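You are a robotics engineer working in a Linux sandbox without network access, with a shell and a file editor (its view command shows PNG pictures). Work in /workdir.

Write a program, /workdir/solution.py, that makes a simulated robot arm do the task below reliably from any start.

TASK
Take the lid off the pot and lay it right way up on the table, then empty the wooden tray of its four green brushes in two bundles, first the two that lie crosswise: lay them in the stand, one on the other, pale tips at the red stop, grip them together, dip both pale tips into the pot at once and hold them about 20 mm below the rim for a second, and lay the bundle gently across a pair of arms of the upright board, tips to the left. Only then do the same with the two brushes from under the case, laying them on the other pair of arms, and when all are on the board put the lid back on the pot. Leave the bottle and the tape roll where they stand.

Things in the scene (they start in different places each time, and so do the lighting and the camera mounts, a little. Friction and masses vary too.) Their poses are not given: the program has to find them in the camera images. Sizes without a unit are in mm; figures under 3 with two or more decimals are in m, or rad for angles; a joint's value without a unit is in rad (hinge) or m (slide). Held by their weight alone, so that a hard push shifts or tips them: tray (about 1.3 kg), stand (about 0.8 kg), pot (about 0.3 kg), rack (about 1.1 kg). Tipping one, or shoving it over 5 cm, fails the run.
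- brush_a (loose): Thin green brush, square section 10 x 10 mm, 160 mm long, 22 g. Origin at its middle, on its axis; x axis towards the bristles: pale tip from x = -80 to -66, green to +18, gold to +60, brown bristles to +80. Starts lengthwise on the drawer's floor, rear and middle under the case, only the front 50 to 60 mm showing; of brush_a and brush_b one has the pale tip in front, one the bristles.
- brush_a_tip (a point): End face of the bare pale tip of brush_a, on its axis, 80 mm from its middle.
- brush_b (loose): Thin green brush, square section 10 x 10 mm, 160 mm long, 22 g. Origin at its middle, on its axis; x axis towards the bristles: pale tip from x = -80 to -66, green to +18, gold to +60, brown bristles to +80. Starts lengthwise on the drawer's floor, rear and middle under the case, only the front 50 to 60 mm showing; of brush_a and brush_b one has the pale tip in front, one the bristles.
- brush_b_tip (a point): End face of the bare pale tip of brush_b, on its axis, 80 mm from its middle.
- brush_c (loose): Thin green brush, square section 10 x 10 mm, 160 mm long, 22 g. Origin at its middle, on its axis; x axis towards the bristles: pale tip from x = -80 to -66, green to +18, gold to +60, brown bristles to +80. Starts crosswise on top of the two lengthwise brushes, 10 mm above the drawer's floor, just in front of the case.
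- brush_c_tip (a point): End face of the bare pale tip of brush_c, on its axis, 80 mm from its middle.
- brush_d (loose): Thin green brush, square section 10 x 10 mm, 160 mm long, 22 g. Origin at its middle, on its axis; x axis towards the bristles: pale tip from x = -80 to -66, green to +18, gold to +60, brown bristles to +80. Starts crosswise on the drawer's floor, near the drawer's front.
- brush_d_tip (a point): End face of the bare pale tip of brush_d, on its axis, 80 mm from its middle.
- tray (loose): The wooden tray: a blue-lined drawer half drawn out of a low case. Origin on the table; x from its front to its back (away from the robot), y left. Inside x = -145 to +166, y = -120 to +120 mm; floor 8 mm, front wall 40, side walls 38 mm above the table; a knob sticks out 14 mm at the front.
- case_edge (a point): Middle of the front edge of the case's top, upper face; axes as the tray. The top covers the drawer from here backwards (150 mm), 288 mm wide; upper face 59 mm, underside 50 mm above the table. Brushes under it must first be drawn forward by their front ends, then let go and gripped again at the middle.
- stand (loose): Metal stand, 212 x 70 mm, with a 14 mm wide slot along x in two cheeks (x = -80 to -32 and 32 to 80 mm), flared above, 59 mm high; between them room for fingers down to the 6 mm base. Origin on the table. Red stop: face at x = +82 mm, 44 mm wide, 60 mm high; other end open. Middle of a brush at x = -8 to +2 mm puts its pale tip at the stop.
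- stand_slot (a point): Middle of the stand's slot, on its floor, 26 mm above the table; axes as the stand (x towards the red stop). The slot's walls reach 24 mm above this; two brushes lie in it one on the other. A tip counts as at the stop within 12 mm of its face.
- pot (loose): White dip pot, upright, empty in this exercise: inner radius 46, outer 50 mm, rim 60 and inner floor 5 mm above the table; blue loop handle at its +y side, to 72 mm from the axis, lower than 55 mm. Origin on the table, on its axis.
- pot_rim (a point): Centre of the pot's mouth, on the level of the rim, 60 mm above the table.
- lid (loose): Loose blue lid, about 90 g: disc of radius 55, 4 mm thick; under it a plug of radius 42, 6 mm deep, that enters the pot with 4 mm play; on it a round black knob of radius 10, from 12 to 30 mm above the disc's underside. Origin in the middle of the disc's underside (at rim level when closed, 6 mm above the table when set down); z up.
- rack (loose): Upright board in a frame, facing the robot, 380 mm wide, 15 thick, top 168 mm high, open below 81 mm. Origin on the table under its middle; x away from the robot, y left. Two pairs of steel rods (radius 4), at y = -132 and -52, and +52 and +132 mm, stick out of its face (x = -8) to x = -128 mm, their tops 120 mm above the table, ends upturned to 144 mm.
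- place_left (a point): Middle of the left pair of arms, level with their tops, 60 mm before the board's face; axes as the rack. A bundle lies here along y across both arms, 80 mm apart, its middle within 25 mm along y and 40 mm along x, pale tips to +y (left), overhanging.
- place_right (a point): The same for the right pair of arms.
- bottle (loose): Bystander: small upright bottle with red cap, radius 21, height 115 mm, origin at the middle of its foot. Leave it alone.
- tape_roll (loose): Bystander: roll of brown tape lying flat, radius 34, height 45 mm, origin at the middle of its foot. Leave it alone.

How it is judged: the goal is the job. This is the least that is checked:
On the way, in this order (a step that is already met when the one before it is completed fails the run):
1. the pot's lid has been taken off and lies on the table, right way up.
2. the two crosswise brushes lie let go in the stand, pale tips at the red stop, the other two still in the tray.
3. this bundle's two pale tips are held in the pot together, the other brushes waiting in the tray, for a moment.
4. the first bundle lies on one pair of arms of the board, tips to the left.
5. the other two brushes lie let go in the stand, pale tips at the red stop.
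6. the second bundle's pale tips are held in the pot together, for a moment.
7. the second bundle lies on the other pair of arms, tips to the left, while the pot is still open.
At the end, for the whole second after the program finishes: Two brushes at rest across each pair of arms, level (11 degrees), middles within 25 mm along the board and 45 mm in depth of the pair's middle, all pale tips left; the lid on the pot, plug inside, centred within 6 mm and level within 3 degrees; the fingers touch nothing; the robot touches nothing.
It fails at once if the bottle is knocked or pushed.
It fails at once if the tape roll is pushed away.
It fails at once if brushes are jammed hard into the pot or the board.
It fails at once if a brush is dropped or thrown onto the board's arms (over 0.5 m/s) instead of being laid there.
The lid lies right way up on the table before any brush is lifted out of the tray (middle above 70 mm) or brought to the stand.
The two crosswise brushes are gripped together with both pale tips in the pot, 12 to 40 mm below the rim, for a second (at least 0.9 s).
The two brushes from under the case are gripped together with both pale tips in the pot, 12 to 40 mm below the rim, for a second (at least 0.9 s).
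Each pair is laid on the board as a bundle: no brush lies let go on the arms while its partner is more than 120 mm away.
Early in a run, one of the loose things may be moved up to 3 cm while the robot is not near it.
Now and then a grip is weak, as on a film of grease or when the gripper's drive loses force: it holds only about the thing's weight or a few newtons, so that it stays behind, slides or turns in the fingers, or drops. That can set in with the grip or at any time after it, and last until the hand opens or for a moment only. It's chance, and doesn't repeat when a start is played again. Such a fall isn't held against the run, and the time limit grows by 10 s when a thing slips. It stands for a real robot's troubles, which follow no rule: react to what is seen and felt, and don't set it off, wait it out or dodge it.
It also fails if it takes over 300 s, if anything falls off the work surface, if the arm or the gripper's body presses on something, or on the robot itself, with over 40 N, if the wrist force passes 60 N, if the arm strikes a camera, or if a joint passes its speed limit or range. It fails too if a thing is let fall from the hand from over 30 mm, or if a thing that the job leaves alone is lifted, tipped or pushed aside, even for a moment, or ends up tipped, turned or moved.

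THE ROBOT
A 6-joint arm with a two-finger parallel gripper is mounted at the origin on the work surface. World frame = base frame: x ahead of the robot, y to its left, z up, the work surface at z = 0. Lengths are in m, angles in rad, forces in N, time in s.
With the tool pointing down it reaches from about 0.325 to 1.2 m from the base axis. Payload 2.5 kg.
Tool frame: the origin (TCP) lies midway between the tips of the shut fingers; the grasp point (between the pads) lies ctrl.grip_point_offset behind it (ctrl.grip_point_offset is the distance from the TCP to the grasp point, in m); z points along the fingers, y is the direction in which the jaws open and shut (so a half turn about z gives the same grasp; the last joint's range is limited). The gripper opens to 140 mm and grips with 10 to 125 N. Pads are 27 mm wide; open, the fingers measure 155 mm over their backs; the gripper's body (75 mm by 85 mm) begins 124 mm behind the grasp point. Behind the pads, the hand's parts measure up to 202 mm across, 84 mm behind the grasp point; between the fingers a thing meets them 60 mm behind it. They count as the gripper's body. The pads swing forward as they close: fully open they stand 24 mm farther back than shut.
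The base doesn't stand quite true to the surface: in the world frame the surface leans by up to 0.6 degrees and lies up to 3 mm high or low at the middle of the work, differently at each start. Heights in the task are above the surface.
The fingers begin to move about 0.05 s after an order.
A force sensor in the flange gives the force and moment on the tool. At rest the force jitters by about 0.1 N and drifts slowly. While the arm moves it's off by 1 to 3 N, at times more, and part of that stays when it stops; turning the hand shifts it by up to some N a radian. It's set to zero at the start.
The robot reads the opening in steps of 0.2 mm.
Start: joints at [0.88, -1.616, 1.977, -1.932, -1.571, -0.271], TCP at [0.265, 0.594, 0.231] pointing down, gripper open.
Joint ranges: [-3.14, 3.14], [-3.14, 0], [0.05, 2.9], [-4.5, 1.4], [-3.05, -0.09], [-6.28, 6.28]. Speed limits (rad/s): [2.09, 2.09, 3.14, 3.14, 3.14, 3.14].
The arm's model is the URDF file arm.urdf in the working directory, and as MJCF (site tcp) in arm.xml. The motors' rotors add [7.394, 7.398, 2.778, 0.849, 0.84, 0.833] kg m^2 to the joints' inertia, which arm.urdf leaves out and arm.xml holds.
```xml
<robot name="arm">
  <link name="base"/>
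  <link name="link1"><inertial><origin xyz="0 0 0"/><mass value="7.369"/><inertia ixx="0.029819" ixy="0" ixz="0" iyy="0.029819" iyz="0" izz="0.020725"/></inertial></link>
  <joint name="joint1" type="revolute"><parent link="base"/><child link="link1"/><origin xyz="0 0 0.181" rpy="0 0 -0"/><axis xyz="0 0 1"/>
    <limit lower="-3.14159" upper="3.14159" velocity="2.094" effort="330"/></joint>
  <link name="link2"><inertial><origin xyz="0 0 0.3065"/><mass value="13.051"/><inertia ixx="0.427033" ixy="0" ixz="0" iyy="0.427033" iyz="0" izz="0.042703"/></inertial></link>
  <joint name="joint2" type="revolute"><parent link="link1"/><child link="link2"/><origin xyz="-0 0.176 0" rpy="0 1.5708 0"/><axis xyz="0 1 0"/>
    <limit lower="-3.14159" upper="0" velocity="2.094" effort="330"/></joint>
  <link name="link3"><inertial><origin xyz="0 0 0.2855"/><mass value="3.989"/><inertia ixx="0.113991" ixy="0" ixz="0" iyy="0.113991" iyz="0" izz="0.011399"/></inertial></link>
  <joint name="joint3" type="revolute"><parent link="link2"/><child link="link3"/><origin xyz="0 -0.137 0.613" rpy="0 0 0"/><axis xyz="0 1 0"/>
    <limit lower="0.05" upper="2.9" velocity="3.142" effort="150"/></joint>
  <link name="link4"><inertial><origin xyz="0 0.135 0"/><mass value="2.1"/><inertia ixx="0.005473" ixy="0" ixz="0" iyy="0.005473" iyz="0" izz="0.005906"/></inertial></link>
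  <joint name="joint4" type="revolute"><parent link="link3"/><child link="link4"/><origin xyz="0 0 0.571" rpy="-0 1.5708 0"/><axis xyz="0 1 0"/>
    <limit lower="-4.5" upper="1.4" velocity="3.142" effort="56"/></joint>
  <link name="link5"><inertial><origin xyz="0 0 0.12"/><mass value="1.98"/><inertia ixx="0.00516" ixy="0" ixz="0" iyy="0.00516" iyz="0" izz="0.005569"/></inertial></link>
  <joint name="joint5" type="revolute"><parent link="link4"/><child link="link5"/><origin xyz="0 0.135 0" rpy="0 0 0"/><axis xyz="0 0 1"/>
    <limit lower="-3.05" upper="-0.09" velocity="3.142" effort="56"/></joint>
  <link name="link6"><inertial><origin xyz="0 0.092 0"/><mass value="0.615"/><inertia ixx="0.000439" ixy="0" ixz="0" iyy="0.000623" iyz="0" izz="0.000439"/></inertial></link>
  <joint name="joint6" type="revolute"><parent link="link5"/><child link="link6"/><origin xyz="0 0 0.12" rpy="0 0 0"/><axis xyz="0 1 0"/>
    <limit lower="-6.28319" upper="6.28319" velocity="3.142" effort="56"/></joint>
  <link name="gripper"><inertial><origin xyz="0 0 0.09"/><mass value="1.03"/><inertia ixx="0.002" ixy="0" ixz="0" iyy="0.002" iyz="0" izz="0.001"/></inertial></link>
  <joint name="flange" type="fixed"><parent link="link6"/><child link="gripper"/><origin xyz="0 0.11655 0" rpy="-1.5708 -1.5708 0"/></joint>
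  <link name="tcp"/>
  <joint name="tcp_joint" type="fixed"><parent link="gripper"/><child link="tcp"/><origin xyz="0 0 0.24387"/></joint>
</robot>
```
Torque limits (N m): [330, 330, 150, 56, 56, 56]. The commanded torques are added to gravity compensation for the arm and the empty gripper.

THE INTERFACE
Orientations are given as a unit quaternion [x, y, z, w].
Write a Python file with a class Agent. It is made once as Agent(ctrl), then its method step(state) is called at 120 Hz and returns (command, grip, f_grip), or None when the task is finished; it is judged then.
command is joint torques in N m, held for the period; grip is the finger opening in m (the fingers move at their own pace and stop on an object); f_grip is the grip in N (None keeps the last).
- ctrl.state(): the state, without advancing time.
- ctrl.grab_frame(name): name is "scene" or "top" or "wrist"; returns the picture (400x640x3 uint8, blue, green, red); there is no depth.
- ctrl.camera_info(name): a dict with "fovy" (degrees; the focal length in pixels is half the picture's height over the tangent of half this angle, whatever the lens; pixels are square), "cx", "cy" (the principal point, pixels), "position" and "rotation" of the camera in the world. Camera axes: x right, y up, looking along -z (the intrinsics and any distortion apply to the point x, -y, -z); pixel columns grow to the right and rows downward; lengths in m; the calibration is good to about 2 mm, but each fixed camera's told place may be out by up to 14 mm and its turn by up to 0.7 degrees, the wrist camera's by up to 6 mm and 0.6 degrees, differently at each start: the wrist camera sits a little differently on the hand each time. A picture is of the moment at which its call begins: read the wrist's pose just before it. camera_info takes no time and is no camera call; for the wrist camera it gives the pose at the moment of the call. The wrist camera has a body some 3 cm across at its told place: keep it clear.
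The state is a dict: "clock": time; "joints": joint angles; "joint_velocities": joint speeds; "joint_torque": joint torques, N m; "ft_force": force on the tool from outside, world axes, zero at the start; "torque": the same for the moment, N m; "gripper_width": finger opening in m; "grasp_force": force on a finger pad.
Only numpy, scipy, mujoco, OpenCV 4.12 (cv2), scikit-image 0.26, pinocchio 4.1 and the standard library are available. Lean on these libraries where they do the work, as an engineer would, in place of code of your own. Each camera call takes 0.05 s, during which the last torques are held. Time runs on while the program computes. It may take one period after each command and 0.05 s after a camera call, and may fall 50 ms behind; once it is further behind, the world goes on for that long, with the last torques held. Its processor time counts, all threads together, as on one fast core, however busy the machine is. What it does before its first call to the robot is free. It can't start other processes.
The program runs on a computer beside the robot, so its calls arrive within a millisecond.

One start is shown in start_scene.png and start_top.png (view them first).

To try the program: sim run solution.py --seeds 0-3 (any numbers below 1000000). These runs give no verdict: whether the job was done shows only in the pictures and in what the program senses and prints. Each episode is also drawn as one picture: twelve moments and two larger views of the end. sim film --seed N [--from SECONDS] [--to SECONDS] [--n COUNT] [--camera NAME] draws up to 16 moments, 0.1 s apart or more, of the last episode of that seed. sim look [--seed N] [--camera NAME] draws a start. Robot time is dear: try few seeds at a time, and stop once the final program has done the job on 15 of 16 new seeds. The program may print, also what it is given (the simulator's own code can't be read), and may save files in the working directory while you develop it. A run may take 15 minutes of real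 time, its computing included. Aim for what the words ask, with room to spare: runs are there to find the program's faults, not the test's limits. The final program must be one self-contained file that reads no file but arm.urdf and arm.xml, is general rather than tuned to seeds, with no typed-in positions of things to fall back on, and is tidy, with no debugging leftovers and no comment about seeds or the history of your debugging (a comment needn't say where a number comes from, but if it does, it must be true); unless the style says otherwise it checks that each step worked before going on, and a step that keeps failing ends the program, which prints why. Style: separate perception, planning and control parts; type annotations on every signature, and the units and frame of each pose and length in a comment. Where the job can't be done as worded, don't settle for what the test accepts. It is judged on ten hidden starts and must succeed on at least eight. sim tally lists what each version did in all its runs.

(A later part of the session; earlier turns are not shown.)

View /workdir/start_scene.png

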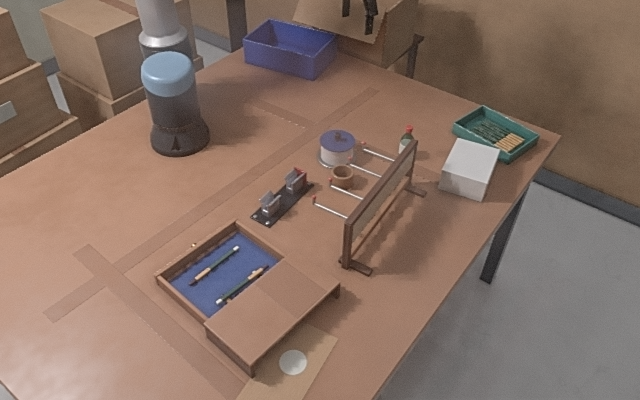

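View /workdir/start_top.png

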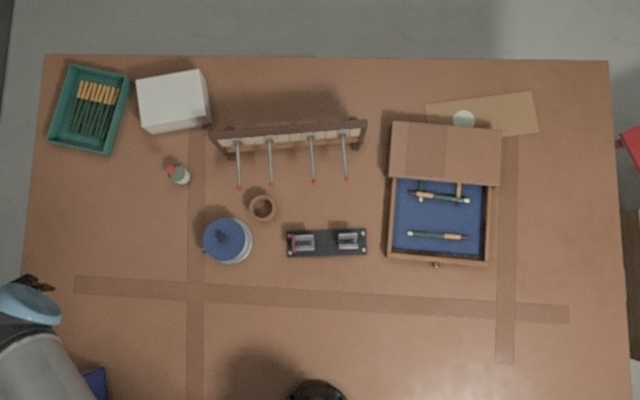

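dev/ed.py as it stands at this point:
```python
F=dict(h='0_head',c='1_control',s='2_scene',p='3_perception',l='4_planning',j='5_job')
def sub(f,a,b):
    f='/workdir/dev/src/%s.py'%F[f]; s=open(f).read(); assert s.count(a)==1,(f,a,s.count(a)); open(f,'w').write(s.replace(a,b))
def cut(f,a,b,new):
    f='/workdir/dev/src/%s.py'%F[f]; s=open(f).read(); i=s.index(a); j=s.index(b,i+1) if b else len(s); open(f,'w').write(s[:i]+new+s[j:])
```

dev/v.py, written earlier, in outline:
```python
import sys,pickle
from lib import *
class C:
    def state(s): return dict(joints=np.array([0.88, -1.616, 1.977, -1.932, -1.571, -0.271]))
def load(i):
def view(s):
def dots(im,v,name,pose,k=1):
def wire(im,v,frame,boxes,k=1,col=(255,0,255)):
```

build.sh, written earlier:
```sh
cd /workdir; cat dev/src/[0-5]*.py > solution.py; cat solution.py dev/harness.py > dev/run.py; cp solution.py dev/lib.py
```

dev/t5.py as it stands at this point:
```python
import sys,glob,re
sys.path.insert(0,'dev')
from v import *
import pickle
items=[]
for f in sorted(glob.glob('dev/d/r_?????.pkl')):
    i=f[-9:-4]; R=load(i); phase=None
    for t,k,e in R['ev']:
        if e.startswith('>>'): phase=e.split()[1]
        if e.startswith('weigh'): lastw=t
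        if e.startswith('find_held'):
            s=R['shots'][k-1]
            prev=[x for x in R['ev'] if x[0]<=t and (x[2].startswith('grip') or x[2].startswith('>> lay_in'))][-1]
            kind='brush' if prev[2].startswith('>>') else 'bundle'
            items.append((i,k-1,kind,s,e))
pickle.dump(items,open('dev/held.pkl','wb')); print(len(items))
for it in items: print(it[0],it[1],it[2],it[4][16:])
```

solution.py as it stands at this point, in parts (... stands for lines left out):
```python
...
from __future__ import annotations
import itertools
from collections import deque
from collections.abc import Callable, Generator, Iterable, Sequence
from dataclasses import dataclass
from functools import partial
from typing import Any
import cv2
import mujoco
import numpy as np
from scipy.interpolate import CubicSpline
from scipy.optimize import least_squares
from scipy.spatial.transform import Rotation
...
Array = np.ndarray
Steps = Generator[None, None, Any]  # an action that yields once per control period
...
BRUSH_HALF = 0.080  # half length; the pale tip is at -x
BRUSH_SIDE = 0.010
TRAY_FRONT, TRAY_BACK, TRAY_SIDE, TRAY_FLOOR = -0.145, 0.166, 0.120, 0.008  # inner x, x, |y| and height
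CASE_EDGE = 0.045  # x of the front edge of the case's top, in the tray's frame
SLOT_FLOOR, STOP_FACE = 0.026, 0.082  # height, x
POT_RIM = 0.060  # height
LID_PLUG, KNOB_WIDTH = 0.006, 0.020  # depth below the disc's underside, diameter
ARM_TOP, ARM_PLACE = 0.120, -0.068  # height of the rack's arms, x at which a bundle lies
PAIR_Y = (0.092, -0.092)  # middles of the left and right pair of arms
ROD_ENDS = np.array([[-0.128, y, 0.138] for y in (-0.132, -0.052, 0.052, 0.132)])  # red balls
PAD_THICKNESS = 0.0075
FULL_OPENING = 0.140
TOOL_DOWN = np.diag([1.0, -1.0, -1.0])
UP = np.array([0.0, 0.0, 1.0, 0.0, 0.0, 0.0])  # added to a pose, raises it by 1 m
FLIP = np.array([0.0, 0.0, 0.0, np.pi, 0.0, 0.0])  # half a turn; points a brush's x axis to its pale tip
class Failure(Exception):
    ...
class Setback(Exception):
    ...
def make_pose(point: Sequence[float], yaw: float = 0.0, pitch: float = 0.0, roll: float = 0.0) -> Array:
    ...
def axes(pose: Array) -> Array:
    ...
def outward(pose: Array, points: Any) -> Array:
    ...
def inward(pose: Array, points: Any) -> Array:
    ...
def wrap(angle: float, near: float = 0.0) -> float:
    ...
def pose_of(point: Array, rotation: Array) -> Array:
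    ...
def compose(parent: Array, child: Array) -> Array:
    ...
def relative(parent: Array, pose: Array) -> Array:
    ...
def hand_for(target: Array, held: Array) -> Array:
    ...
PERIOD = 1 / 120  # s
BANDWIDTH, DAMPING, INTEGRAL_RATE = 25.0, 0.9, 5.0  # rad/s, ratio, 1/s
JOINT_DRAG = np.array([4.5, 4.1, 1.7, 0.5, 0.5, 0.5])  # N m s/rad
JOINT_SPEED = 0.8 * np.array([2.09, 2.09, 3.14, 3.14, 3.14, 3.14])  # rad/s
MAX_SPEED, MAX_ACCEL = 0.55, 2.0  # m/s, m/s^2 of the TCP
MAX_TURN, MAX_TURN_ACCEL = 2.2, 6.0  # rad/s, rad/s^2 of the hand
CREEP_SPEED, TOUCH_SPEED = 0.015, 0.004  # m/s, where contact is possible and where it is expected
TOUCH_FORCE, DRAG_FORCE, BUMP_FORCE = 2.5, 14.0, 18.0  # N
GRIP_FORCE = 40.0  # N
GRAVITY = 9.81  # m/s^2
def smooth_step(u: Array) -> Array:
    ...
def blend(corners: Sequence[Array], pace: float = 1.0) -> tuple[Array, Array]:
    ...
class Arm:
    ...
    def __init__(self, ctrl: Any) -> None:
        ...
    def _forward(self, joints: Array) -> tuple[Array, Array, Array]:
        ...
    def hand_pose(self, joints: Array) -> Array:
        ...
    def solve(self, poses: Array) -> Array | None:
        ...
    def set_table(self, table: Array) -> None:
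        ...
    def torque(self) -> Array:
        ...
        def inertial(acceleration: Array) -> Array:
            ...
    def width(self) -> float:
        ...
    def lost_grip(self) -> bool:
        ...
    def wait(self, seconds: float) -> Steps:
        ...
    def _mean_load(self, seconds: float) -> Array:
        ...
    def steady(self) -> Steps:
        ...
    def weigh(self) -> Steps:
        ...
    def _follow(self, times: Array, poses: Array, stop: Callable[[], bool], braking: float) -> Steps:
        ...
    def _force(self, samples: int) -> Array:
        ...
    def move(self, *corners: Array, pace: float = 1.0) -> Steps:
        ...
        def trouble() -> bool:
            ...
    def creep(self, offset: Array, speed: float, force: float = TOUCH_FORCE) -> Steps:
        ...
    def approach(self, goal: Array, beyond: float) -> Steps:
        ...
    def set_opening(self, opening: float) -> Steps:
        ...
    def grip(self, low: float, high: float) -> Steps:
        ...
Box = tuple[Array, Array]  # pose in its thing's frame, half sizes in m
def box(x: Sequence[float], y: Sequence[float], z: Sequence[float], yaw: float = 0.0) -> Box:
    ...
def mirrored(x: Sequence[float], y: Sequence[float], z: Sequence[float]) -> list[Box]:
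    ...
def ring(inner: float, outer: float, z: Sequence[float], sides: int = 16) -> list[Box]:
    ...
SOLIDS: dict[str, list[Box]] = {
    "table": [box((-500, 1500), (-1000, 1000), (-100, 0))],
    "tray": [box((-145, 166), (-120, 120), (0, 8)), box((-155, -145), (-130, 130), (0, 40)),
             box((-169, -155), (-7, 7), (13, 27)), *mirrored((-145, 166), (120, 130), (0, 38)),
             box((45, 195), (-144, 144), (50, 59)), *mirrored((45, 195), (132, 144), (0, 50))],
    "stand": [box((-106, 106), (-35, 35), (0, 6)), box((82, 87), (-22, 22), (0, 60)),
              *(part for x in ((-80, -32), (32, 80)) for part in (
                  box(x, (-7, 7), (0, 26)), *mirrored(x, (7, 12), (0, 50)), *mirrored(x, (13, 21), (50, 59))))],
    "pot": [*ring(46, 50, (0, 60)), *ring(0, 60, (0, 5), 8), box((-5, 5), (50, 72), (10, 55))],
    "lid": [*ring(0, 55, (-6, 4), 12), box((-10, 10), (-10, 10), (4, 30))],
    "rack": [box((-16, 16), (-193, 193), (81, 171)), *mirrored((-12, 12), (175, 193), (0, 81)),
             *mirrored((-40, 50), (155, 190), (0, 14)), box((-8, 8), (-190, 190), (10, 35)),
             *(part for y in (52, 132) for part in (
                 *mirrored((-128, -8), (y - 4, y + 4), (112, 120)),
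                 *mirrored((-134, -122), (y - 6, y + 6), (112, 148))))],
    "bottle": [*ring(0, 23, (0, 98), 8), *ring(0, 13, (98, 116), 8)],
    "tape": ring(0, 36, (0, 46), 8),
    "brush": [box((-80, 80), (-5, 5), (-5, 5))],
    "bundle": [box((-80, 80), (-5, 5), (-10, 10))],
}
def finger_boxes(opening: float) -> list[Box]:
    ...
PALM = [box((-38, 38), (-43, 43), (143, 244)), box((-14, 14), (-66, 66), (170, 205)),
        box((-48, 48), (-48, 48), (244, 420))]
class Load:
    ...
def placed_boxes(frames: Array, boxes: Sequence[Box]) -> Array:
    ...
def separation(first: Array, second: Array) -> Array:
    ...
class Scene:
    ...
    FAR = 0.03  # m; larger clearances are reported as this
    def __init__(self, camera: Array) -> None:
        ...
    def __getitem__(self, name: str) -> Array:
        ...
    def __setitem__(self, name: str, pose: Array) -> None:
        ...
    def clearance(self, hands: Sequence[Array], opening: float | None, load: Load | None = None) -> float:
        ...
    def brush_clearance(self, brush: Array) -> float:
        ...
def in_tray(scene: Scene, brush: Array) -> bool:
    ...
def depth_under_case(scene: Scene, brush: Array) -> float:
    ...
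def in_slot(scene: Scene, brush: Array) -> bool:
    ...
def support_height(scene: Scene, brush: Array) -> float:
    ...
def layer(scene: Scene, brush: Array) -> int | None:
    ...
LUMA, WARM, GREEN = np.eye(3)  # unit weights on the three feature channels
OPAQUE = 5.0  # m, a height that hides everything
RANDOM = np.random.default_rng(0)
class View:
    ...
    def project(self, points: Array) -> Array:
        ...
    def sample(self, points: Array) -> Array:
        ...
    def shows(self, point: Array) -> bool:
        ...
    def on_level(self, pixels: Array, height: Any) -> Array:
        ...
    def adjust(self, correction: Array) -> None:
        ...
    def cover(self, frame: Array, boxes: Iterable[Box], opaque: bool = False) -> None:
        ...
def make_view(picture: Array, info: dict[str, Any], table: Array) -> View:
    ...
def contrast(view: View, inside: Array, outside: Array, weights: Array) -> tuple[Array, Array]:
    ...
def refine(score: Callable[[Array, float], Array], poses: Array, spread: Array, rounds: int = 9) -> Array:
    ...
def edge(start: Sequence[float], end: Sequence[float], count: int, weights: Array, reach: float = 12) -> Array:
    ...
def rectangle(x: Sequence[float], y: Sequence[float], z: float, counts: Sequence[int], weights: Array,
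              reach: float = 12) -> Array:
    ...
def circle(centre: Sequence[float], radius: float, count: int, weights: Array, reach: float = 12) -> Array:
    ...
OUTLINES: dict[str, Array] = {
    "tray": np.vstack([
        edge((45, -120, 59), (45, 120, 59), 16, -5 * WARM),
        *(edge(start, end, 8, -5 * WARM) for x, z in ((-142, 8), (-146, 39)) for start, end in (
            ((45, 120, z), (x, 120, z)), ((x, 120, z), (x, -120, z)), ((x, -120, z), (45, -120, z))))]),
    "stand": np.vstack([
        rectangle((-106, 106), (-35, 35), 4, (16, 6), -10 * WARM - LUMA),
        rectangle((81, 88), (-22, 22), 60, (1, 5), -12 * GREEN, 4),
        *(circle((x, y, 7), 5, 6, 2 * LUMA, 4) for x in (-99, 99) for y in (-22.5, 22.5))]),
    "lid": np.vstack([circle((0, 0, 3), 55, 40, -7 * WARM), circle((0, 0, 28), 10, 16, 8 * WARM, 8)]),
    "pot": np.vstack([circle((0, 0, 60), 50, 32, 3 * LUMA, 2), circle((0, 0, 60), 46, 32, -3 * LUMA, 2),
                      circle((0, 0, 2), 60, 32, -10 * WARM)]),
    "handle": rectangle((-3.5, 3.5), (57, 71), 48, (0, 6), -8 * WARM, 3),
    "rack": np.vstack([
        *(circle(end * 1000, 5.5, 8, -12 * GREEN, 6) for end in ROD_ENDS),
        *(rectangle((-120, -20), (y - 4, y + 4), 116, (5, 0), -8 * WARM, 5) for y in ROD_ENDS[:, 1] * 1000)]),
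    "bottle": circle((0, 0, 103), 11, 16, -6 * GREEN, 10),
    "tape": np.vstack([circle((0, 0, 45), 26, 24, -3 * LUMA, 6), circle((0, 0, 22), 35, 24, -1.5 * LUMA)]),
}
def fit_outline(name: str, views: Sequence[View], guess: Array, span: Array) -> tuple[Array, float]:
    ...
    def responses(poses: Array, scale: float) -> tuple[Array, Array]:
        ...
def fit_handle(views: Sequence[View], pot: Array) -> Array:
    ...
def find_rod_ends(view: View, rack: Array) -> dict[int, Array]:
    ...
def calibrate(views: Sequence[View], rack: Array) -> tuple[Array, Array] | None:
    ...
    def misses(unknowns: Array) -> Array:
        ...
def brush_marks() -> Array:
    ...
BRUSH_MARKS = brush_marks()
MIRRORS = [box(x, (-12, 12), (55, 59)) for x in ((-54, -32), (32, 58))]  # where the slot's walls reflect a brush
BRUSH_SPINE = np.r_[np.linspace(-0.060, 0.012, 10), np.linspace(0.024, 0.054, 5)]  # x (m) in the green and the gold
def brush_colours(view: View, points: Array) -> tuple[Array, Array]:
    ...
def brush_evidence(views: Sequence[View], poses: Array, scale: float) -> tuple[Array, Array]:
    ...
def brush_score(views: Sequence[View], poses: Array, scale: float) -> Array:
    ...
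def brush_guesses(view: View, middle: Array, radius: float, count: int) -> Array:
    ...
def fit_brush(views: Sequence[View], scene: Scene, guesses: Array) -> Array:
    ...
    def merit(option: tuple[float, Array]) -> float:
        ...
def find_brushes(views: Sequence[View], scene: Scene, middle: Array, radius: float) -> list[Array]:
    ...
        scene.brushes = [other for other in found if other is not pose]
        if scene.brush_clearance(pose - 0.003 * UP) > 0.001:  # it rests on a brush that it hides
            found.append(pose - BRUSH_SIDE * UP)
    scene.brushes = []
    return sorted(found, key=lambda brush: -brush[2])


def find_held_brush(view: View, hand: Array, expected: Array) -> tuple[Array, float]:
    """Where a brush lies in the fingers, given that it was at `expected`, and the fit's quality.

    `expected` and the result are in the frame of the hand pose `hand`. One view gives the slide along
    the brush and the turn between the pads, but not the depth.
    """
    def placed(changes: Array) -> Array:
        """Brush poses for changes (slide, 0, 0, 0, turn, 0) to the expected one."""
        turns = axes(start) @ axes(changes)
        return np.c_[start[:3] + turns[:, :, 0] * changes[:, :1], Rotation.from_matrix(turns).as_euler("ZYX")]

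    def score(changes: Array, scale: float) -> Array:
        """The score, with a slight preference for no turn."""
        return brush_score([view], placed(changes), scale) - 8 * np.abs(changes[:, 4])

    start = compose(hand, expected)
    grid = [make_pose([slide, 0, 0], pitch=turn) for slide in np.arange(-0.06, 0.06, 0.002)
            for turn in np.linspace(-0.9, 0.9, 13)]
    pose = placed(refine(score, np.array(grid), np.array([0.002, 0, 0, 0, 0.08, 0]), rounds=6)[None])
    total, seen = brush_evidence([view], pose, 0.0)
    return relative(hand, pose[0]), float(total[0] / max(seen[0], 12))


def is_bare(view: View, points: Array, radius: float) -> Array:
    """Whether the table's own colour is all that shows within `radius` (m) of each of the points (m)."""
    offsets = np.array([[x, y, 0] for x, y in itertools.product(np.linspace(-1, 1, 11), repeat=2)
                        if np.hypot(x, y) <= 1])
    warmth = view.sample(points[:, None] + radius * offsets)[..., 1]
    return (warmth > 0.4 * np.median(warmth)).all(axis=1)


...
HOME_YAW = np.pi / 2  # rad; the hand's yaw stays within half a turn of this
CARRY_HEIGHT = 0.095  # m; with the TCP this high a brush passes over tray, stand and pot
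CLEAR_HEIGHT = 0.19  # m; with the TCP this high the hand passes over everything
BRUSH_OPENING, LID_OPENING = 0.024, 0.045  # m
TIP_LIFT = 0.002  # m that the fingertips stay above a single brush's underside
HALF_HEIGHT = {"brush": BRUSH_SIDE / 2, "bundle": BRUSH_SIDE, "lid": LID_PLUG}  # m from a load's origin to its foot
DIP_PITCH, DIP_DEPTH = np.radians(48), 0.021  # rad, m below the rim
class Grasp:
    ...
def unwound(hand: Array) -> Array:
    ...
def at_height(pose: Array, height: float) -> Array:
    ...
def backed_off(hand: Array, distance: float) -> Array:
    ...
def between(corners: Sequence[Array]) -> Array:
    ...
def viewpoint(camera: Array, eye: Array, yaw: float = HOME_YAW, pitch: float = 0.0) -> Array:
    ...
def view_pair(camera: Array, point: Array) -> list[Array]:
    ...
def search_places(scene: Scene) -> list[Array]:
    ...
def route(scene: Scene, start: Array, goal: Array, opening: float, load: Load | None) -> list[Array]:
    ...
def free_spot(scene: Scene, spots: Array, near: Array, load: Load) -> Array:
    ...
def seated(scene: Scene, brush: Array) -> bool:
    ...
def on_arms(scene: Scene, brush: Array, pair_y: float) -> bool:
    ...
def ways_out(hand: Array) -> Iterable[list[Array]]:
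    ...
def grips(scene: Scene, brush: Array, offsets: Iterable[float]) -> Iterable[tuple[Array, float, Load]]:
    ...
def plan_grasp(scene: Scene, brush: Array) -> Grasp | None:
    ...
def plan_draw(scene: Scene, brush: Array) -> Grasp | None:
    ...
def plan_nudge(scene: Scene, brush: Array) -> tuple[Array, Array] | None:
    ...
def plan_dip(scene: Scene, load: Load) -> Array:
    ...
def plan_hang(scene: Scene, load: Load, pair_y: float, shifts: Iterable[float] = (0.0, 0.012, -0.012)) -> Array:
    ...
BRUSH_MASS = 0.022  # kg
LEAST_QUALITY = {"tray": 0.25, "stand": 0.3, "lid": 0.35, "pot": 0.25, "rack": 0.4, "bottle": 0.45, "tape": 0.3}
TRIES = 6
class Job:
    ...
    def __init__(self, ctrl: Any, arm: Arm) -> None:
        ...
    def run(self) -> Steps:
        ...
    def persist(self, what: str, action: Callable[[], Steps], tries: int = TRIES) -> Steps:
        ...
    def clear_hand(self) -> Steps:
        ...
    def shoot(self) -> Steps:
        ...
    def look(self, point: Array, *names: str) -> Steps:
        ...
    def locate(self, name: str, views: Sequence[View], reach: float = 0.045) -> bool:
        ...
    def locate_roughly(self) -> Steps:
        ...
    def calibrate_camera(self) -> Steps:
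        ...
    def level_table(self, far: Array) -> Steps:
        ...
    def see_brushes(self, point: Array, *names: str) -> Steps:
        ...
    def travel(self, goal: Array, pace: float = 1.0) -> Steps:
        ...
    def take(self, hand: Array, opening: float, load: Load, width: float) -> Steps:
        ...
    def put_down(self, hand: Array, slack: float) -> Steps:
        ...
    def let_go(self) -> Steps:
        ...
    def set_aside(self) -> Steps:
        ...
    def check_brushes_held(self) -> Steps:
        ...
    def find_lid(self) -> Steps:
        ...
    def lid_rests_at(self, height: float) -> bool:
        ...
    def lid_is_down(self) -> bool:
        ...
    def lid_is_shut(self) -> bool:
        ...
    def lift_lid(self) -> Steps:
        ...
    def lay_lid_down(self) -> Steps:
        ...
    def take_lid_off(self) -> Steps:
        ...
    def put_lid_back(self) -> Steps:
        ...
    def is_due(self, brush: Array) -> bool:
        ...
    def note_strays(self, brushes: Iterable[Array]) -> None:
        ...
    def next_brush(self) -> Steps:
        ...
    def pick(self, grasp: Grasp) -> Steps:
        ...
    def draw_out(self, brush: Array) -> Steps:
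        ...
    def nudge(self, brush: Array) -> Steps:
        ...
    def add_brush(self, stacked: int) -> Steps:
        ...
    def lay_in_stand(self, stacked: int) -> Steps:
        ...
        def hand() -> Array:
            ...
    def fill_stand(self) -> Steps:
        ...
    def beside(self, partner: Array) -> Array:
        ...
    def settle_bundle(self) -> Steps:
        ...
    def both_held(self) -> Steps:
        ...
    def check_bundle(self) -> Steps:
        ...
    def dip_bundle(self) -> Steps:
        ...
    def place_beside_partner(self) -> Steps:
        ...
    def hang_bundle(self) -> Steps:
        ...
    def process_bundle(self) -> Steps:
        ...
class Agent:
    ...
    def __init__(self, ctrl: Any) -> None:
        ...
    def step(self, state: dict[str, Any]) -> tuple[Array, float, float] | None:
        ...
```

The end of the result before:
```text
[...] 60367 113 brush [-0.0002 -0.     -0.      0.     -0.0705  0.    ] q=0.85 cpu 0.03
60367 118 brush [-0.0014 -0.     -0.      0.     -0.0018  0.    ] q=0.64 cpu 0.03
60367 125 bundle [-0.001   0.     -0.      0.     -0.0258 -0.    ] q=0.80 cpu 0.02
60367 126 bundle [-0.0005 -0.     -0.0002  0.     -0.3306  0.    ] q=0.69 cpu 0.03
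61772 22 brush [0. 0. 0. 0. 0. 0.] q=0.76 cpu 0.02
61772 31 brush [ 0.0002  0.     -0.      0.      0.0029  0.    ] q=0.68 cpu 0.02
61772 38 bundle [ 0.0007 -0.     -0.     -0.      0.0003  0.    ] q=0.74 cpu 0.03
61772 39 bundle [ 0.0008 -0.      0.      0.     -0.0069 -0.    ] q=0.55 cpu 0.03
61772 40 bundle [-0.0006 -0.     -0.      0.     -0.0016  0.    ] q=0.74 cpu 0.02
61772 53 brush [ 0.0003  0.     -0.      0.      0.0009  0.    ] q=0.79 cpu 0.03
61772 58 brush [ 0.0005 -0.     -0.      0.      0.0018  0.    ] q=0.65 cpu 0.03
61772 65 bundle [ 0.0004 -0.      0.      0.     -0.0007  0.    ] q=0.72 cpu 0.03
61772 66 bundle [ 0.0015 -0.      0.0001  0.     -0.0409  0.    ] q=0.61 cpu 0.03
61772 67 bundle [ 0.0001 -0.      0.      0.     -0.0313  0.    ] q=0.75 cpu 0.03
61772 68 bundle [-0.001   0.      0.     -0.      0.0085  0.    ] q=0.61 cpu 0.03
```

```bash
cd /workdir && python3 - <<'E'
import sys; sys.path.insert(0,'dev')
from ed import *
cut('p','def find_held_brush','def is_bare','''def find_slip(view: View, load: Array, half_height: float) -> tuple[Array, float]:
    """How the brushes in the fingers lie in the frame `load`, where they should be, and the fit's quality.

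    They can only slide along x and turn about y. The fit is to the outline of their green part,
    which shows against any background; `half_height` (m) is that of the brush or bundle.
    """
    top = 1000 * half_height - 0.3  # mm
    left = -top * np.sign(inward(load, view.origin)[1])  # mm; the camera's side shows its lower edge
    outline = np.vstack([edge((-14, 4.7, left), (-64, 4.7, left), 12, 12 * GREEN),
                         edge((-64, -4.7, -left), (-14, -4.7, -left), 12, 12 * GREEN),
                         edge((-66, 3, top), (-66, -3, top), 10, 12 * GREEN)])

    def responses(slips: Array, scale: float) -> tuple[Array, Array]:
        """Summed contrast and number of samples in view for each slip; `scale` widens the edges."""
        gap = outline[:, 3:6] * (0.0012 + 0.002 * scale)
        inside, outside = (outward(load, (outline[:, :3] + way * gap) @ axes(slips).swapaxes(1, 2) + slips[:, None, :3])
                           for way in (-1, 1))
        return tuple(np.sum(contrast(view, inside, outside, outline[:, 6:9]), axis=2))

    def score(slips: Array, scale: float) -> Array:
        """The contrast, with a preference for no turn, which one view shows only faintly."""
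        total, seen = responses(slips, scale)
        return total - 0.3 * seen - 12 * np.abs(slips[:, 4])

    grid = [make_pose([slide, 0, 0], pitch=turn) for slide in np.arange(-0.06, 0.06, 0.002)
            for turn in np.linspace(-0.9, 0.9, 13)]
    slip = refine(score, np.array(grid), np.array([0.002, 0, 0, 0, 0.08, 0]), rounds=6)
    total, seen = responses(slip[None], 0.2)
    return slip, float(total[0] / max(seen[0], 16))


''')
E
sh dev/build.sh; cat > dev/t6.py <<'E'
import sys,pickle
sys.path.insert(0,'dev')
from v import *
items=pickle.load(open('dev/held.pkl','rb'))
rows=[]
for i,k,kind,s,e in items:
    v=view(s); lp=make_pose([0,0,0.003 if kind=='brush' else 0.014],np.pi); h=HALF_HEIGHT[kind]
    out=[]
    for sl,tu in ((0,0),(0.012,0),(-0.025,0),(0,0.35),(0,-0.35),(0,0.6)):
        true=make_pose([sl,0,0],pitch=tu)
        exp=compose(compose(v.hand,lp),relative(true,np.zeros(6)))
        slip,q=find_slip(v,exp,h); out.append((slip[0]*1e3,slip[4],q))
    print(i,k,kind,' | '.join('%5.1f %5.2f %.2f'%o for o in out))
E
python3 dev/t6.py
```

```text
07683 22 brush   0.6 -0.00 0.79 |  13.1  0.00 0.81 | -23.8  0.00 0.81 |   2.2  0.23 0.79 |  -0.6 -0.21 0.80 |   2.6  0.45 0.79
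07683 29 brush   0.2  0.08 0.61 |  12.5  0.06 0.59 | -24.6  0.06 0.60 |   1.3  0.22 0.51 |  -1.9 -0.16 0.59 |   2.4  0.44 0.51
07683 36 bundle  -0.2  0.01 0.72 |  13.1 -0.00 0.73 | -24.3 -0.00 0.71 |   1.1  0.27 0.70 |  -2.0 -0.20 0.77 |   1.2  0.60 0.73
07683 37 bundle   0.5  0.00 0.87 |  12.5  0.00 0.87 | -24.4 -0.00 0.87 |   2.4  0.18 0.86 |  -3.0 -0.19 0.84 |   2.8  0.41 0.86
07683 42 brush   0.7 -0.00 0.79 |  12.7 -0.00 0.80 | -24.2 -0.00 0.80 |   1.4  0.27 0.78 |  -1.0 -0.19 0.80 |   1.6  0.51 0.78
07683 49 brush  -0.0  0.00 0.54 |  12.0  0.01 0.54 | -24.8  0.00 0.54 |   0.4  0.14 0.47 |  -2.2 -0.17 0.55 |  -0.7  0.26 0.42
07683 56 bundle  -0.1  0.01 0.72 |  11.6  0.02 0.73 | -25.2  0.02 0.73 |   1.4  0.26 0.69 |  -1.9 -0.20 0.77 |   1.4  0.55 0.71
07683 57 bundle   0.6  0.00 0.86 |  12.6 -0.00 0.86 | -24.4 -0.00 0.86 |   2.3  0.19 0.84 |  -3.0 -0.19 0.82 |   2.6  0.44 0.84
07683 58 bundle   0.6 -0.00 0.71 |  12.6  0.00 0.69 | -24.4 -0.00 0.71 |   1.7  0.27 0.69 |  -0.8 -0.28 0.70 |   1.7  0.53 0.70
07683 59 bundle   1.2  0.00 0.80 |  13.0  0.00 0.79 | -24.0 -0.01 0.78 |   2.9  0.14 0.71 |  -2.1 -0.20 0.78 |   3.3  0.37 0.72
08469 22 brush  -0.3  0.02 0.77 |  11.7  0.02 0.77 | -25.3  0.02 0.77 |   0.8  0.23 0.72 |  -2.2 -0.19 0.75 |   0.9  0.44 0.71
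08469 27 brush   0.8  0.01 0.58 |  12.7  0.03 0.58 | -24.4 -0.00 0.57 |  -1.2  0.00 0.47 |  -1.5 -0.16 0.58 |  -0.8  0.28 0.48
08469 34 bundle   0.4  0.00 0.76 |  12.3  0.01 0.76 | -24.5 -0.00 0.76 |   1.5  0.30 0.76 |  -2.3 -0.18 0.77 |   1.9  0.53 0.75
08469 35 bundle   0.8  0.00 0.75 |  12.8  0.00 0.75 | -24.3  0.00 0.75 |   1.9  0.23 0.73 |  -1.5 -0.22 0.72 |   2.2  0.48 0.73
08469 36 bundle   0.4 -0.00 0.69 |  12.6 -0.00 0.70 | -24.5 -0.00 0.69 |   2.2  0.17 0.65 |  -1.5 -0.22 0.68 |   2.5  0.41 0.65
08469 37 bundle   0.4  0.01 0.80 |  12.5  0.01 0.80 | -24.4 -0.00 0.80 |   1.3  0.29 0.79 |  -1.7 -0.21 0.81 |   1.6  0.56 0.80
27925 16 brush   0.2  0.00 0.79 |  12.2  0.00 0.78 | -24.8  0.00 0.79 |   1.2  0.13 0.75 |   0.0 -0.28 0.77 |   1.3  0.37 0.75
27925 21 brush  -0.3  0.04 0.64 |  11.7  0.04 0.64 | -25.3  0.04 0.64 |  -0.5  0.02 0.59 |  -0.9 -0.24 0.64 |  -0.5  0.27 0.59
27925 28 bundle  -0.5  0.00 0.72 |  11.5 -0.00 0.72 | -25.5  0.00 0.72 |   0.9  0.03 0.64 |  -2.5 -0.24 0.70 |   0.9  0.28 0.64
27925 29 bundle   0.1 -0.00 0.75 |  12.1 -0.00 0.75 | -24.4 -0.01 0.75 |   1.5  0.21 0.71 |  -4.2 -0.13 0.74 |   1.7  0.47 0.72
27925 30 bundle   0.2 -0.00 0.73 |  12.1  0.00 0.73 | -24.9 -0.00 0.73 |   1.6  0.16 0.69 |  -2.8 -0.21 0.69 |   2.0  0.41 0.69
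27925 31 bundle  -0.1  0.00 0.76 |  11.8 -0.00 0.76 | -25.2  0.00 0.76 |   0.6  0.06 0.68 |  -1.4 -0.27 0.75 |   1.4  0.40 0.72
27925 40 brush   0.8 -0.00 0.83 |  12.8 -0.00 0.83 | -24.2 -0.00 0.83 |   1.4  0.15 0.81 |  -0.0 -0.28 0.81 |  -0.3  0.24 0.75
27925 47 brush   0.0  0.01 0.60 |  12.1  0.00 0.60 | -24.9  0.00 0.60 |  -0.7  0.03 0.56 |  -2.1 -0.20 0.58 |  -0.6  0.30 0.57
27925 54 bundle  -0.1  0.00 0.74 |  12.0 -0.00 0.74 | -25.0 -0.00 0.74 |   1.2  0.17 0.69 |  -1.9 -0.26 0.72 |   1.4  0.41 0.70
27925 55 bundle   0.1  0.00 0.76 |  12.1  0.00 0.76 | -24.9  0.00 0.76 |   1.7  0.17 0.73 |  -4.5 -0.12 0.74 |   1.9  0.44 0.74
27925 56 bundle   0.1  0.00 0.74 |  12.1  0.00 0.74 | -24.9  0.00 0.74 |   1.7  0.20 0.71 |  -1.4 -0.24 0.73 |   2.1  0.43 0.71
27925 57 bundle   0.0  0.00 0.79 |  12.1 -0.00 0.79 | -24.9  0.00 0.79 |   0.9  0.03 0.71 |  -2.0 -0.24 0.77 |   1.2  0.26 0.70
35703 16 brush -16.2 -0.00 0.73 |  -4.3  0.00 0.73 | -41.3  0.00 0.73 |   1.8  0.22 0.70 |  -1.3 -0.19 0.71 |   2.0  0.44 0.69
35703 21 brush -16.2  0.00 0.55 |  -4.3  0.00 0.55 | -41.3  0.00 0.55 |  -0.9  0.00 0.46 | -23.3  0.00 0.47 |  -1.0  0.24 0.46
35703 28 bundle -16.9  0.00 0.67 |  -4.9  0.00 0.66 | -41.9  0.00 0.66 |   0.5  0.24 0.64 |  -3.8 -0.17 0.64 |   0.6  0.48 0.64
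35703 29 bundle   0.4  0.00 0.56 |  12.4  0.00 0.56 | -24.6  0.00 0.56 |   2.2  0.14 0.52 |  -2.9 -0.18 0.54 |   2.4  0.38 0.52
35703 30 bundle   0.4 -0.00 0.46 |  12.4 -0.00 0.46 | -24.6 -0.00 0.46 |   1.6 -0.00 0.37 |  -7.2 -0.05 0.40 |  -2.3  0.04 0.32
35703 31 bundle  -0.1  0.01 0.61 |  11.9  0.00 0.60 | -24.9 -0.00 0.60 |   1.8  0.24 0.59 |  -2.0 -0.24 0.61 |   2.0  0.49 0.60
35703 40 brush -16.9 -0.00 0.71 |  -4.9  0.00 0.71 | -41.9 -0.00 0.71 |   0.6  0.15 0.66 |  -2.2 -0.18 0.66 |   0.7  0.36 0.64
35703 47 brush -16.0  0.00 0.57 |  -4.0  0.00 0.57 | -41.0  0.00 0.57 |  -1.0  0.04 0.45 | -20.6 -0.09 0.51 |  -1.3  0.28 0.45
35703 54 bundle -16.4 -0.00 0.68 |  -4.5 -0.00 0.68 | -41.4 -0.00 0.68 |   1.2  0.22 0.63 |  -2.3 -0.21 0.68 |   2.0  0.44 0.63
35703 55 bundle   0.5  0.00 0.58 |  12.5 -0.00 0.58 | -24.5 -0.00 0.58 |   2.2  0.15 0.55 |  -1.8 -0.22 0.57 |   2.4  0.39 0.55
35703 56 bundle   0.5 -0.01 0.47 |  12.4 -0.00 0.47 | -24.6 -0.00 0.47 |   1.7  0.00 0.38 |  -3.5 -0.17 0.45 |   1.1  0.19 0.38
35703 57 bundle -13.9  0.00 0.65 |  -2.0 -0.00 0.65 | -38.9  0.00 0.65 |   1.3  0.23 0.65 |  -3.7 -0.16 0.64 |   2.1  0.41 0.63
37036 24 brush  -0.7 -0.00 0.81 |  11.3  0.00 0.81 | -25.8  0.01 0.81 |  -0.6  0.22 0.77 |  -1.6 -0.28 0.80 |  -0.6  0.48 0.78
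37036 29 brush  -0.4  0.04 0.56 |  11.6  0.04 0.56 | -25.4  0.04 0.56 |  -1.1  0.06 0.44 |  -4.7 -0.10 0.56 |  -0.2  0.54 0.52
37036 36 bundle  -0.7 -0.00 0.77 |  11.3  0.00 0.77 | -25.8  0.00 0.77 |   0.3  0.25 0.74 |  -2.7 -0.25 0.77 |   0.4  0.50 0.74
37036 43 brush  -0.7  0.00 0.81 |  11.3 -0.00 0.81 | -25.8  0.00 0.81 |  -0.6  0.21 0.78 |  -2.0 -0.26 0.80 |  -0.6  0.48 0.79
37036 52 brush  -0.8  0.06 0.55 |  11.6  0.03 0.55 | -25.4  0.03 0.55 |   0.0  0.29 0.51 | -23.7 -0.00 0.52 |  -0.0  0.38 0.43
37036 59 bundle   0.4  0.00 0.77 |  12.3  0.00 0.77 | -24.7  0.00 0.77 |   0.9  0.31 0.76 |  -2.0 -0.23 0.77 |   1.4  0.53 0.76
37036 60 bundle   0.6 -0.00 0.85 |  12.6 -0.00 0.85 | -24.4  0.00 0.85 |   1.3  0.23 0.83 |   0.1 -0.32 0.85 |   2.4  0.41 0.82
37036 61 bundle   0.3 -0.00 0.75 |  12.4  0.00 0.75 | -24.6 -0.00 0.75 |   1.3  0.22 0.75 |  -0.1 -0.32 0.75 |   2.4  0.39 0.72
37036 62 bundle   0.1  0.00 0.83 |  12.0 -0.00 0.83 | -25.0  0.00 0.83 |   1.2  0.22 0.81 |  -2.0 -0.24 0.81 |   1.6  0.42 0.81
43220 16 brush   1.2 -0.00 0.75 |  13.2 -0.00 0.75 | -23.8 -0.00 0.75 |   1.7  0.27 0.74 |  -0.4 -0.23 0.72 |   2.0  0.51 0.74
43220 21 brush   1.0  0.02 0.54 |  13.0  0.02 0.54 | -23.9  0.01 0.53 |   1.0  0.37 0.54 | -22.8  0.00 0.52 | -27.4 -0.00 0.38
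43220 28 bundle   0.6 -0.00 0.60 |  12.7 -0.00 0.60 | -24.3  0.00 0.60 |   1.8  0.18 0.58 | -20.0 -0.10 0.58 |   2.5  0.38 0.58
43220 29 bundle   0.9 -0.01 0.56 |  12.9 -0.01 0.56 | -24.1 -0.01 0.56 |   2.2  0.17 0.54 |   0.8 -0.35 0.56 |   2.5  0.44 0.55
43220 34 brush   0.8 -0.02 0.75 |  12.7 -0.02 0.75 | -24.2 -0.02 0.75 |   1.3  0.22 0.75 |  -0.2 -0.28 0.72 |   1.5  0.46 0.75
43220 39 brush   0.6  0.00 0.51 |  12.6  0.00 0.51 | -24.5  0.00 0.51 |   1.3  0.23 0.47 | -22.8  0.00 0.51 | -28.0 -0.00 0.43
43220 46 bundle   0.7 -0.00 0.62 |  12.8 -0.01 0.62 | -24.3 -0.01 0.62 |   1.9  0.22 0.61 | -20.4 -0.09 0.59 |   2.1  0.47 0.61
43220 47 bundle   1.5 -0.03 0.57 |  13.6 -0.03 0.57 | -23.5 -0.03 0.57 |   2.3  0.14 0.53 |   0.7 -0.32 0.56 |   2.5  0.36 0.52
43220 52 brush   0.6  0.00 0.76 |  12.6 -0.00 0.76 | -24.4  0.00 0.76 |   0.9  0.31 0.75 |  -0.4 -0.24 0.74 |   1.1  0.56 0.75
43220 57 brush   0.6  0.00 0.51 |  12.6  0.00 0.51 | -24.6  0.02 0.52 |   0.8  0.32 0.50 | -22.7  0.00 0.53 | -28.7 -0.00 0.41
43220 64 bundle   0.1 -0.01 0.59 |  12.1 -0.01 0.59 | -25.0 -0.00 0.59 |   1.5  0.20 0.58 | -20.3 -0.09 0.58 |   2.2  0.42 0.58
43220 65 bundle   1.2 -0.05 0.55 |  13.4 -0.04 0.55 | -23.8 -0.04 0.55 |   2.3  0.16 0.54 |   1.2 -0.37 0.55 |   2.6  0.37 0.53
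43220 70 brush   0.5  0.00 0.74 |  12.5  0.00 0.74 | -24.5  0.00 0.74 |   1.2  0.27 0.72 |  -0.7 -0.25 0.73 |   1.3  0.52 0.72
43220 75 brush   0.1  0.04 0.51 |  12.3  0.03 0.51 | -24.8  0.04 0.51 |   1.1  0.27 0.47 | -22.8  0.00 0.51 | -28.4 -0.00 0.39
43220 82 bundle   0.4 -0.00 0.63 |  12.4 -0.00 0.63 | -24.6 -0.00 0.63 |   2.2  0.20 0.60 |  -2.3 -0.20 0.59 |   2.1  0.46 0.60
43220 83 bundle   1.3 -0.02 0.59 |  13.2 -0.01 0.59 | -23.7 -0.02 0.59 |   2.6  0.21 0.56 |   1.3 -0.36 0.59 |   2.8  0.46 0.57
43220 88 brush   0.7 -0.02 0.76 |  12.7 -0.01 0.76 | -24.3 -0.02 0.76 |   1.3  0.22 0.75 |  -0.2 -0.28 0.72 |   1.5  0.47 0.75
43220 93 brush   0.1  0.04 0.52 |  12.1  0.04 0.52 | -24.8  0.04 0.52 |   1.2  0.26 0.47 | -22.8  0.00 0.53 | -29.2 -0.02 0.42
43220 100 bundle   0.6 -0.00 0.60 |  12.5 -0.00 0.60 | -24.4 -0.00 0.59 |   2.2  0.17 0.58 | -23.1 -0.03 0.56 |   2.5  0.41 0.58
43220 101 bundle   1.1 -0.04 0.56 |  13.2 -0.04 0.56 | -23.9 -0.04 0.56 |   2.2  0.19 0.54 |   0.3 -0.32 0.55 |   2.5  0.42 0.54
43220 106 brush   0.5  0.00 0.74 |  12.6  0.00 0.74 | -24.5  0.00 0.74 |   1.2  0.27 0.72 |  -1.1 -0.23 0.72 |   1.3  0.52 0.72
43220 111 brush   0.4  0.02 0.51 |  12.6  0.00 0.51 | -24.4  0.00 0.51 | -16.7  0.04 0.37 | -22.4  0.00 0.49 | -28.0 -0.00 0.44
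43220 118 bundle   0.7  0.00 0.62 |  12.7 -0.00 0.62 | -24.3  0.00 0.62 |   2.2  0.19 0.60 | -20.9 -0.07 0.58 |   2.6  0.41 0.60
43220 119 bundle   1.2 -0.04 0.58 |  13.2 -0.03 0.58 | -23.8 -0.03 0.58 |   2.2  0.19 0.57 |   1.2 -0.38 0.59 |   2.4  0.44 0.58
49834 16 brush  -0.9  0.00 0.71 |  11.1  0.00 0.71 | -25.7 -0.00 0.71 |  -0.1  0.26 0.71 |  -1.3 -0.28 0.68 |  -0.2  0.53 0.71
49834 21 brush   0.2  0.00 0.55 |  12.3 -0.00 0.55 | -24.7  0.00 0.55 |   1.0  0.24 0.52 | -23.3 -0.01 0.46 |   0.9  0.42 0.48
49834 28 bundle  -0.4 -0.00 0.35 |  11.6 -0.00 0.35 | -24.8 -0.00 0.34 | -19.8  0.00 0.34 | -26.3 -0.00 0.45 | -29.0  0.00 0.36
49834 33 brush   0.3  0.00 0.51 |  12.1  0.00 0.50 | -24.8  0.01 0.51 |  -0.5  0.02 0.41 | -23.3 -0.01 0.44 |   1.2  0.47 0.48
49834 40 bundle   0.1 -0.00 0.61 |  12.1  0.00 0.61 | -24.9 -0.00 0.61 |   1.0  0.27 0.58 |  -3.8 -0.17 0.59 |   1.1  0.52 0.58
49834 41 bundle   0.2  0.00 0.70 |  12.2  0.00 0.70 | -24.9  0.00 0.70 |   1.5  0.29 0.69 |  -1.9 -0.21 0.68 |   1.5  0.55 0.69
49834 42 bundle   0.9  0.00 0.57 |  12.9 -0.00 0.57 | -24.1 -0.00 0.57 |   1.7  0.22 0.56 |  -2.3 -0.23 0.57 |   3.3  0.33 0.52
49834 43 bundle   0.3 -0.00 0.65 |  12.4 -0.00 0.65 | -24.7 -0.00 0.65 |   1.1  0.29 0.64 |  -2.5 -0.19 0.65 |   1.4  0.53 0.63
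49834 52 brush  -0.2 -0.00 0.72 |  11.8 -0.00 0.72 | -25.2 -0.01 0.72 |   1.0  0.26 0.70 |  -1.1 -0.29 0.70 |   1.1  0.50 0.70
49834 59 brush  -0.3  0.00 0.52 |  11.7 -0.00 0.52 | -25.3  0.00 0.53 |  -0.6  0.03 0.46 | -22.9 -0.02 0.45 |  -0.5  0.28 0.46
49834 66 brush  -0.3  0.00 0.50 |  11.9 -0.00 0.50 | -25.2 -0.00 0.50 |  -0.5  0.03 0.41 | -23.4 -0.01 0.44 |   0.4  0.37 0.44
49834 73 bundle  -0.1 -0.00 0.64 |  12.0 -0.00 0.64 | -25.0  0.00 0.64 |   0.8  0.27 0.63 |  -2.2 -0.24 0.65 |   0.9  0.51 0.62
49834 74 bundle   0.3  0.03 0.71 |  12.4  0.02 0.71 | -24.6  0.02 0.71 |   1.9  0.26 0.69 |  -1.5 -0.23 0.69 |   2.1  0.51 0.70
49834 75 bundle   0.9 -0.00 0.60 |  12.9  0.00 0.60 | -24.1 -0.00 0.60 |   1.9  0.26 0.60 |  -1.7 -0.22 0.59 |   3.0  0.32 0.53
49834 76 bundle   0.3  0.00 0.63 |  12.3 -0.00 0.63 | -24.6  0.00 0.63 |   1.7  0.24 0.60 |  -1.6 -0.23 0.63 |   2.6  0.44 0.60
60367 23 brush   0.4 -0.00 0.84 |  12.5 -0.00 0.84 | -24.6 -0.00 0.84 |   1.0  0.16 0.81 |  -0.4 -0.28 0.81 |   0.8  0.37 0.80
60367 28 brush  -1.1  0.08 0.54 |  10.8  0.08 0.54 | -25.9  0.07 0.53 |  -1.0  0.06 0.39 |  -4.6 -0.10 0.55 |  -8.9 -0.00 0.35
60367 35 bundle   0.2 -0.00 0.78 |  12.1 -0.00 0.78 | -24.9 -0.00 0.78 |   1.5  0.13 0.75 |  -0.0 -0.31 0.78 |   1.7  0.44 0.77
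60367 36 bundle   0.9 -0.02 0.87 |  12.9 -0.02 0.87 | -24.0 -0.02 0.87 |   2.0  0.07 0.85 |   0.1 -0.32 0.85 |   1.1  0.21 0.79
60367 41 brush  -0.3 -0.00 0.84 |  11.7  0.00 0.84 | -25.3 -0.00 0.84 |  -1.0  0.06 0.78 |  -0.3 -0.32 0.83 |  -1.0  0.32 0.78
60367 46 brush  -0.3  0.01 0.53 |  11.7  0.02 0.54 | -25.3  0.00 0.53 |  -1.0  0.06 0.42 | -23.5  0.00 0.54 |  -8.8  0.00 0.35
60367 53 bundle  -0.1 -0.01 0.79 |  11.9 -0.01 0.79 | -25.1 -0.01 0.79 |   1.2  0.11 0.75 |  -0.7 -0.32 0.79 |   1.3  0.46 0.78
60367 54 bundle   0.1 -0.02 0.87 |  12.0 -0.01 0.86 | -25.1 -0.01 0.86 |   0.8 -0.01 0.82 |  -0.7 -0.33 0.85 |   1.0  0.23 0.81
60367 59 brush   0.9 -0.00 0.84 |  12.9 -0.00 0.84 | -24.1 -0.00 0.84 |   1.1  0.17 0.82 |  -0.4 -0.28 0.81 |   1.3  0.41 0.82
60367 64 brush  -1.7  0.08 0.54 |  10.3  0.08 0.54 | -26.6  0.07 0.54 |  -1.0  0.06 0.41 | -24.3 -0.00 0.54 | -10.4 -0.03 0.38
60367 71 bundle  -0.1 -0.00 0.79 |  11.9 -0.00 0.79 | -25.2 -0.00 0.79 |   1.2  0.19 0.77 |  -0.3 -0.33 0.78 |   1.0  0.41 0.77
60367 72 bundle   0.4 -0.01 0.87 |  12.4 -0.01 0.87 | -24.6 -0.01 0.87 |   0.8  0.00 0.82 |   0.2 -0.34 0.86 |   1.7  0.34 0.87
60367 77 brush   0.4  0.00 0.83 |  12.5 -0.00 0.83 | -24.6  0.00 0.83 |   1.0  0.18 0.81 |  -0.4 -0.28 0.81 |   1.1  0.43 0.82
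60367 82 brush  -0.3  0.01 0.53 |  11.7  0.02 0.54 | -25.2  0.00 0.53 |  -0.9  0.05 0.44 | -24.1 -0.00 0.53 |  -8.9  0.00 0.39
60367 89 bundle   0.5 -0.00 0.80 |  12.6 -0.01 0.80 | -24.5 -0.00 0.80 |   1.7  0.12 0.76 |   0.1 -0.32 0.79 |   1.7  0.36 0.76
60367 90 bundle   0.4 -0.01 0.87 |  12.5 -0.01 0.87 | -24.6 -0.01 0.87 |   1.4  0.07 0.87 |   0.4 -0.36 0.87 |   0.8  0.25 0.83
60367 95 brush   0.6 -0.01 0.83 |  12.6 -0.01 0.83 | -24.4 -0.01 0.83 |   1.1  0.17 0.83 |  -0.4 -0.28 0.81 |   1.2  0.41 0.82
60367 100 brush  -0.7  0.03 0.53 |  11.0  0.05 0.54 | -25.2  0.02 0.54 |  -1.0  0.06 0.41 | -24.1 -0.00 0.55 | -10.8 -0.04 0.39
60367 107 bundle  -0.1 -0.01 0.79 |  12.1 -0.01 0.79 | -25.0 -0.01 0.79 |   0.5  0.03 0.72 |  -0.3 -0.34 0.79 |   1.2  0.36 0.76
60367 108 bundle   0.5 -0.01 0.87 |  12.5 -0.01 0.87 | -24.6 -0.01 0.87 |   1.1  0.01 0.82 |   0.5 -0.36 0.87 |   0.9  0.23 0.80
60367 113 brush   0.4 -0.00 0.84 |  12.4  0.00 0.84 | -24.5 -0.01 0.84 |   1.1  0.17 0.82 |  -0.4 -0.30 0.82 |   1.1  0.40 0.82
60367 118 brush  -0.6  0.01 0.50 |  11.0  0.03 0.51 | -25.6  0.03 0.52 |  -0.9  0.06 0.40 | -23.2 -0.00 0.54 |  -9.7 -0.00 0.35
60367 125 bundle   0.2 -0.00 0.80 |  12.0 -0.00 0.80 | -25.0 -0.00 0.80 |   1.5  0.12 0.76 |  -0.1 -0.33 0.79 |   1.7  0.36 0.76
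60367 126 bundle   0.4 -0.01 0.87 |  12.3 -0.00 0.87 | -24.6 -0.01 0.87 |   1.4  0.06 0.86 |   0.4 -0.35 0.87 |   1.0  0.23 0.81
61772 22 brush -17.0  0.00 0.64 |  -5.2  0.00 0.63 | -42.2  0.00 0.63 |  -0.3  0.00 0.54 | -18.4 -0.23 0.61 |  -0.3  0.25 0.54
61772 31 brush -17.4  0.00 0.50 |  -5.5  0.01 0.50 | -42.5 -0.00 0.50 | -22.2  0.00 0.44 | -22.9 -0.02 0.46 |  -4.6  0.07 0.39
61772 38 bundle -16.9 -0.00 0.59 |  -4.9 -0.00 0.59 | -41.9  0.00 0.59 | -19.8  0.01 0.49 | -23.3 -0.03 0.51 |   2.2  0.26 0.50
61772 39 bundle   1.6 -0.00 0.56 |  13.5  0.00 0.56 | -23.4 -0.00 0.56 |   2.0  0.04 0.57 |   1.7 -0.30 0.56 |   1.7  0.23 0.55
61772 40 bundle   1.4 -0.02 0.62 |  13.4 -0.02 0.62 | -23.6 -0.02 0.62 |   2.3  0.09 0.57 |  -1.8 -0.21 0.58 |   2.6  0.35 0.58
61772 53 brush -15.0 -0.00 0.69 |  -3.2 -0.00 0.69 | -40.3 -0.00 0.69 | -16.0  0.21 0.64 | -17.8 -0.18 0.63 |   1.1  0.39 0.64
61772 58 brush -17.1  0.00 0.47 |  -4.4  0.00 0.48 | -41.4  0.00 0.48 | -19.0 -0.01 0.48 | -21.7 -0.03 0.47 | -29.8  0.00 0.48
61772 65 bundle -15.2  0.00 0.57 |  -3.2  0.00 0.57 | -40.1  0.00 0.57 | -16.5  0.10 0.52 | -23.8 -0.00 0.50 | -18.5  0.38 0.51
61772 66 bundle   1.7 -0.03 0.59 |  13.8 -0.04 0.59 | -23.4 -0.04 0.58 |   1.5 -0.00 0.59 |   2.1 -0.31 0.58 |   1.7  0.23 0.59
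61772 67 bundle   0.8 -0.00 0.64 |  12.8 -0.00 0.64 | -24.1  0.00 0.64 |   2.3  0.11 0.60 |   0.3 -0.31 0.64 |   2.6  0.35 0.60
61772 68 bundle   0.9  0.00 0.62 |  12.9  0.00 0.62 | -24.0  0.00 0.62 |   1.7  0.28 0.61 |  -2.8 -0.15 0.59 |   2.2  0.51 0.60
```

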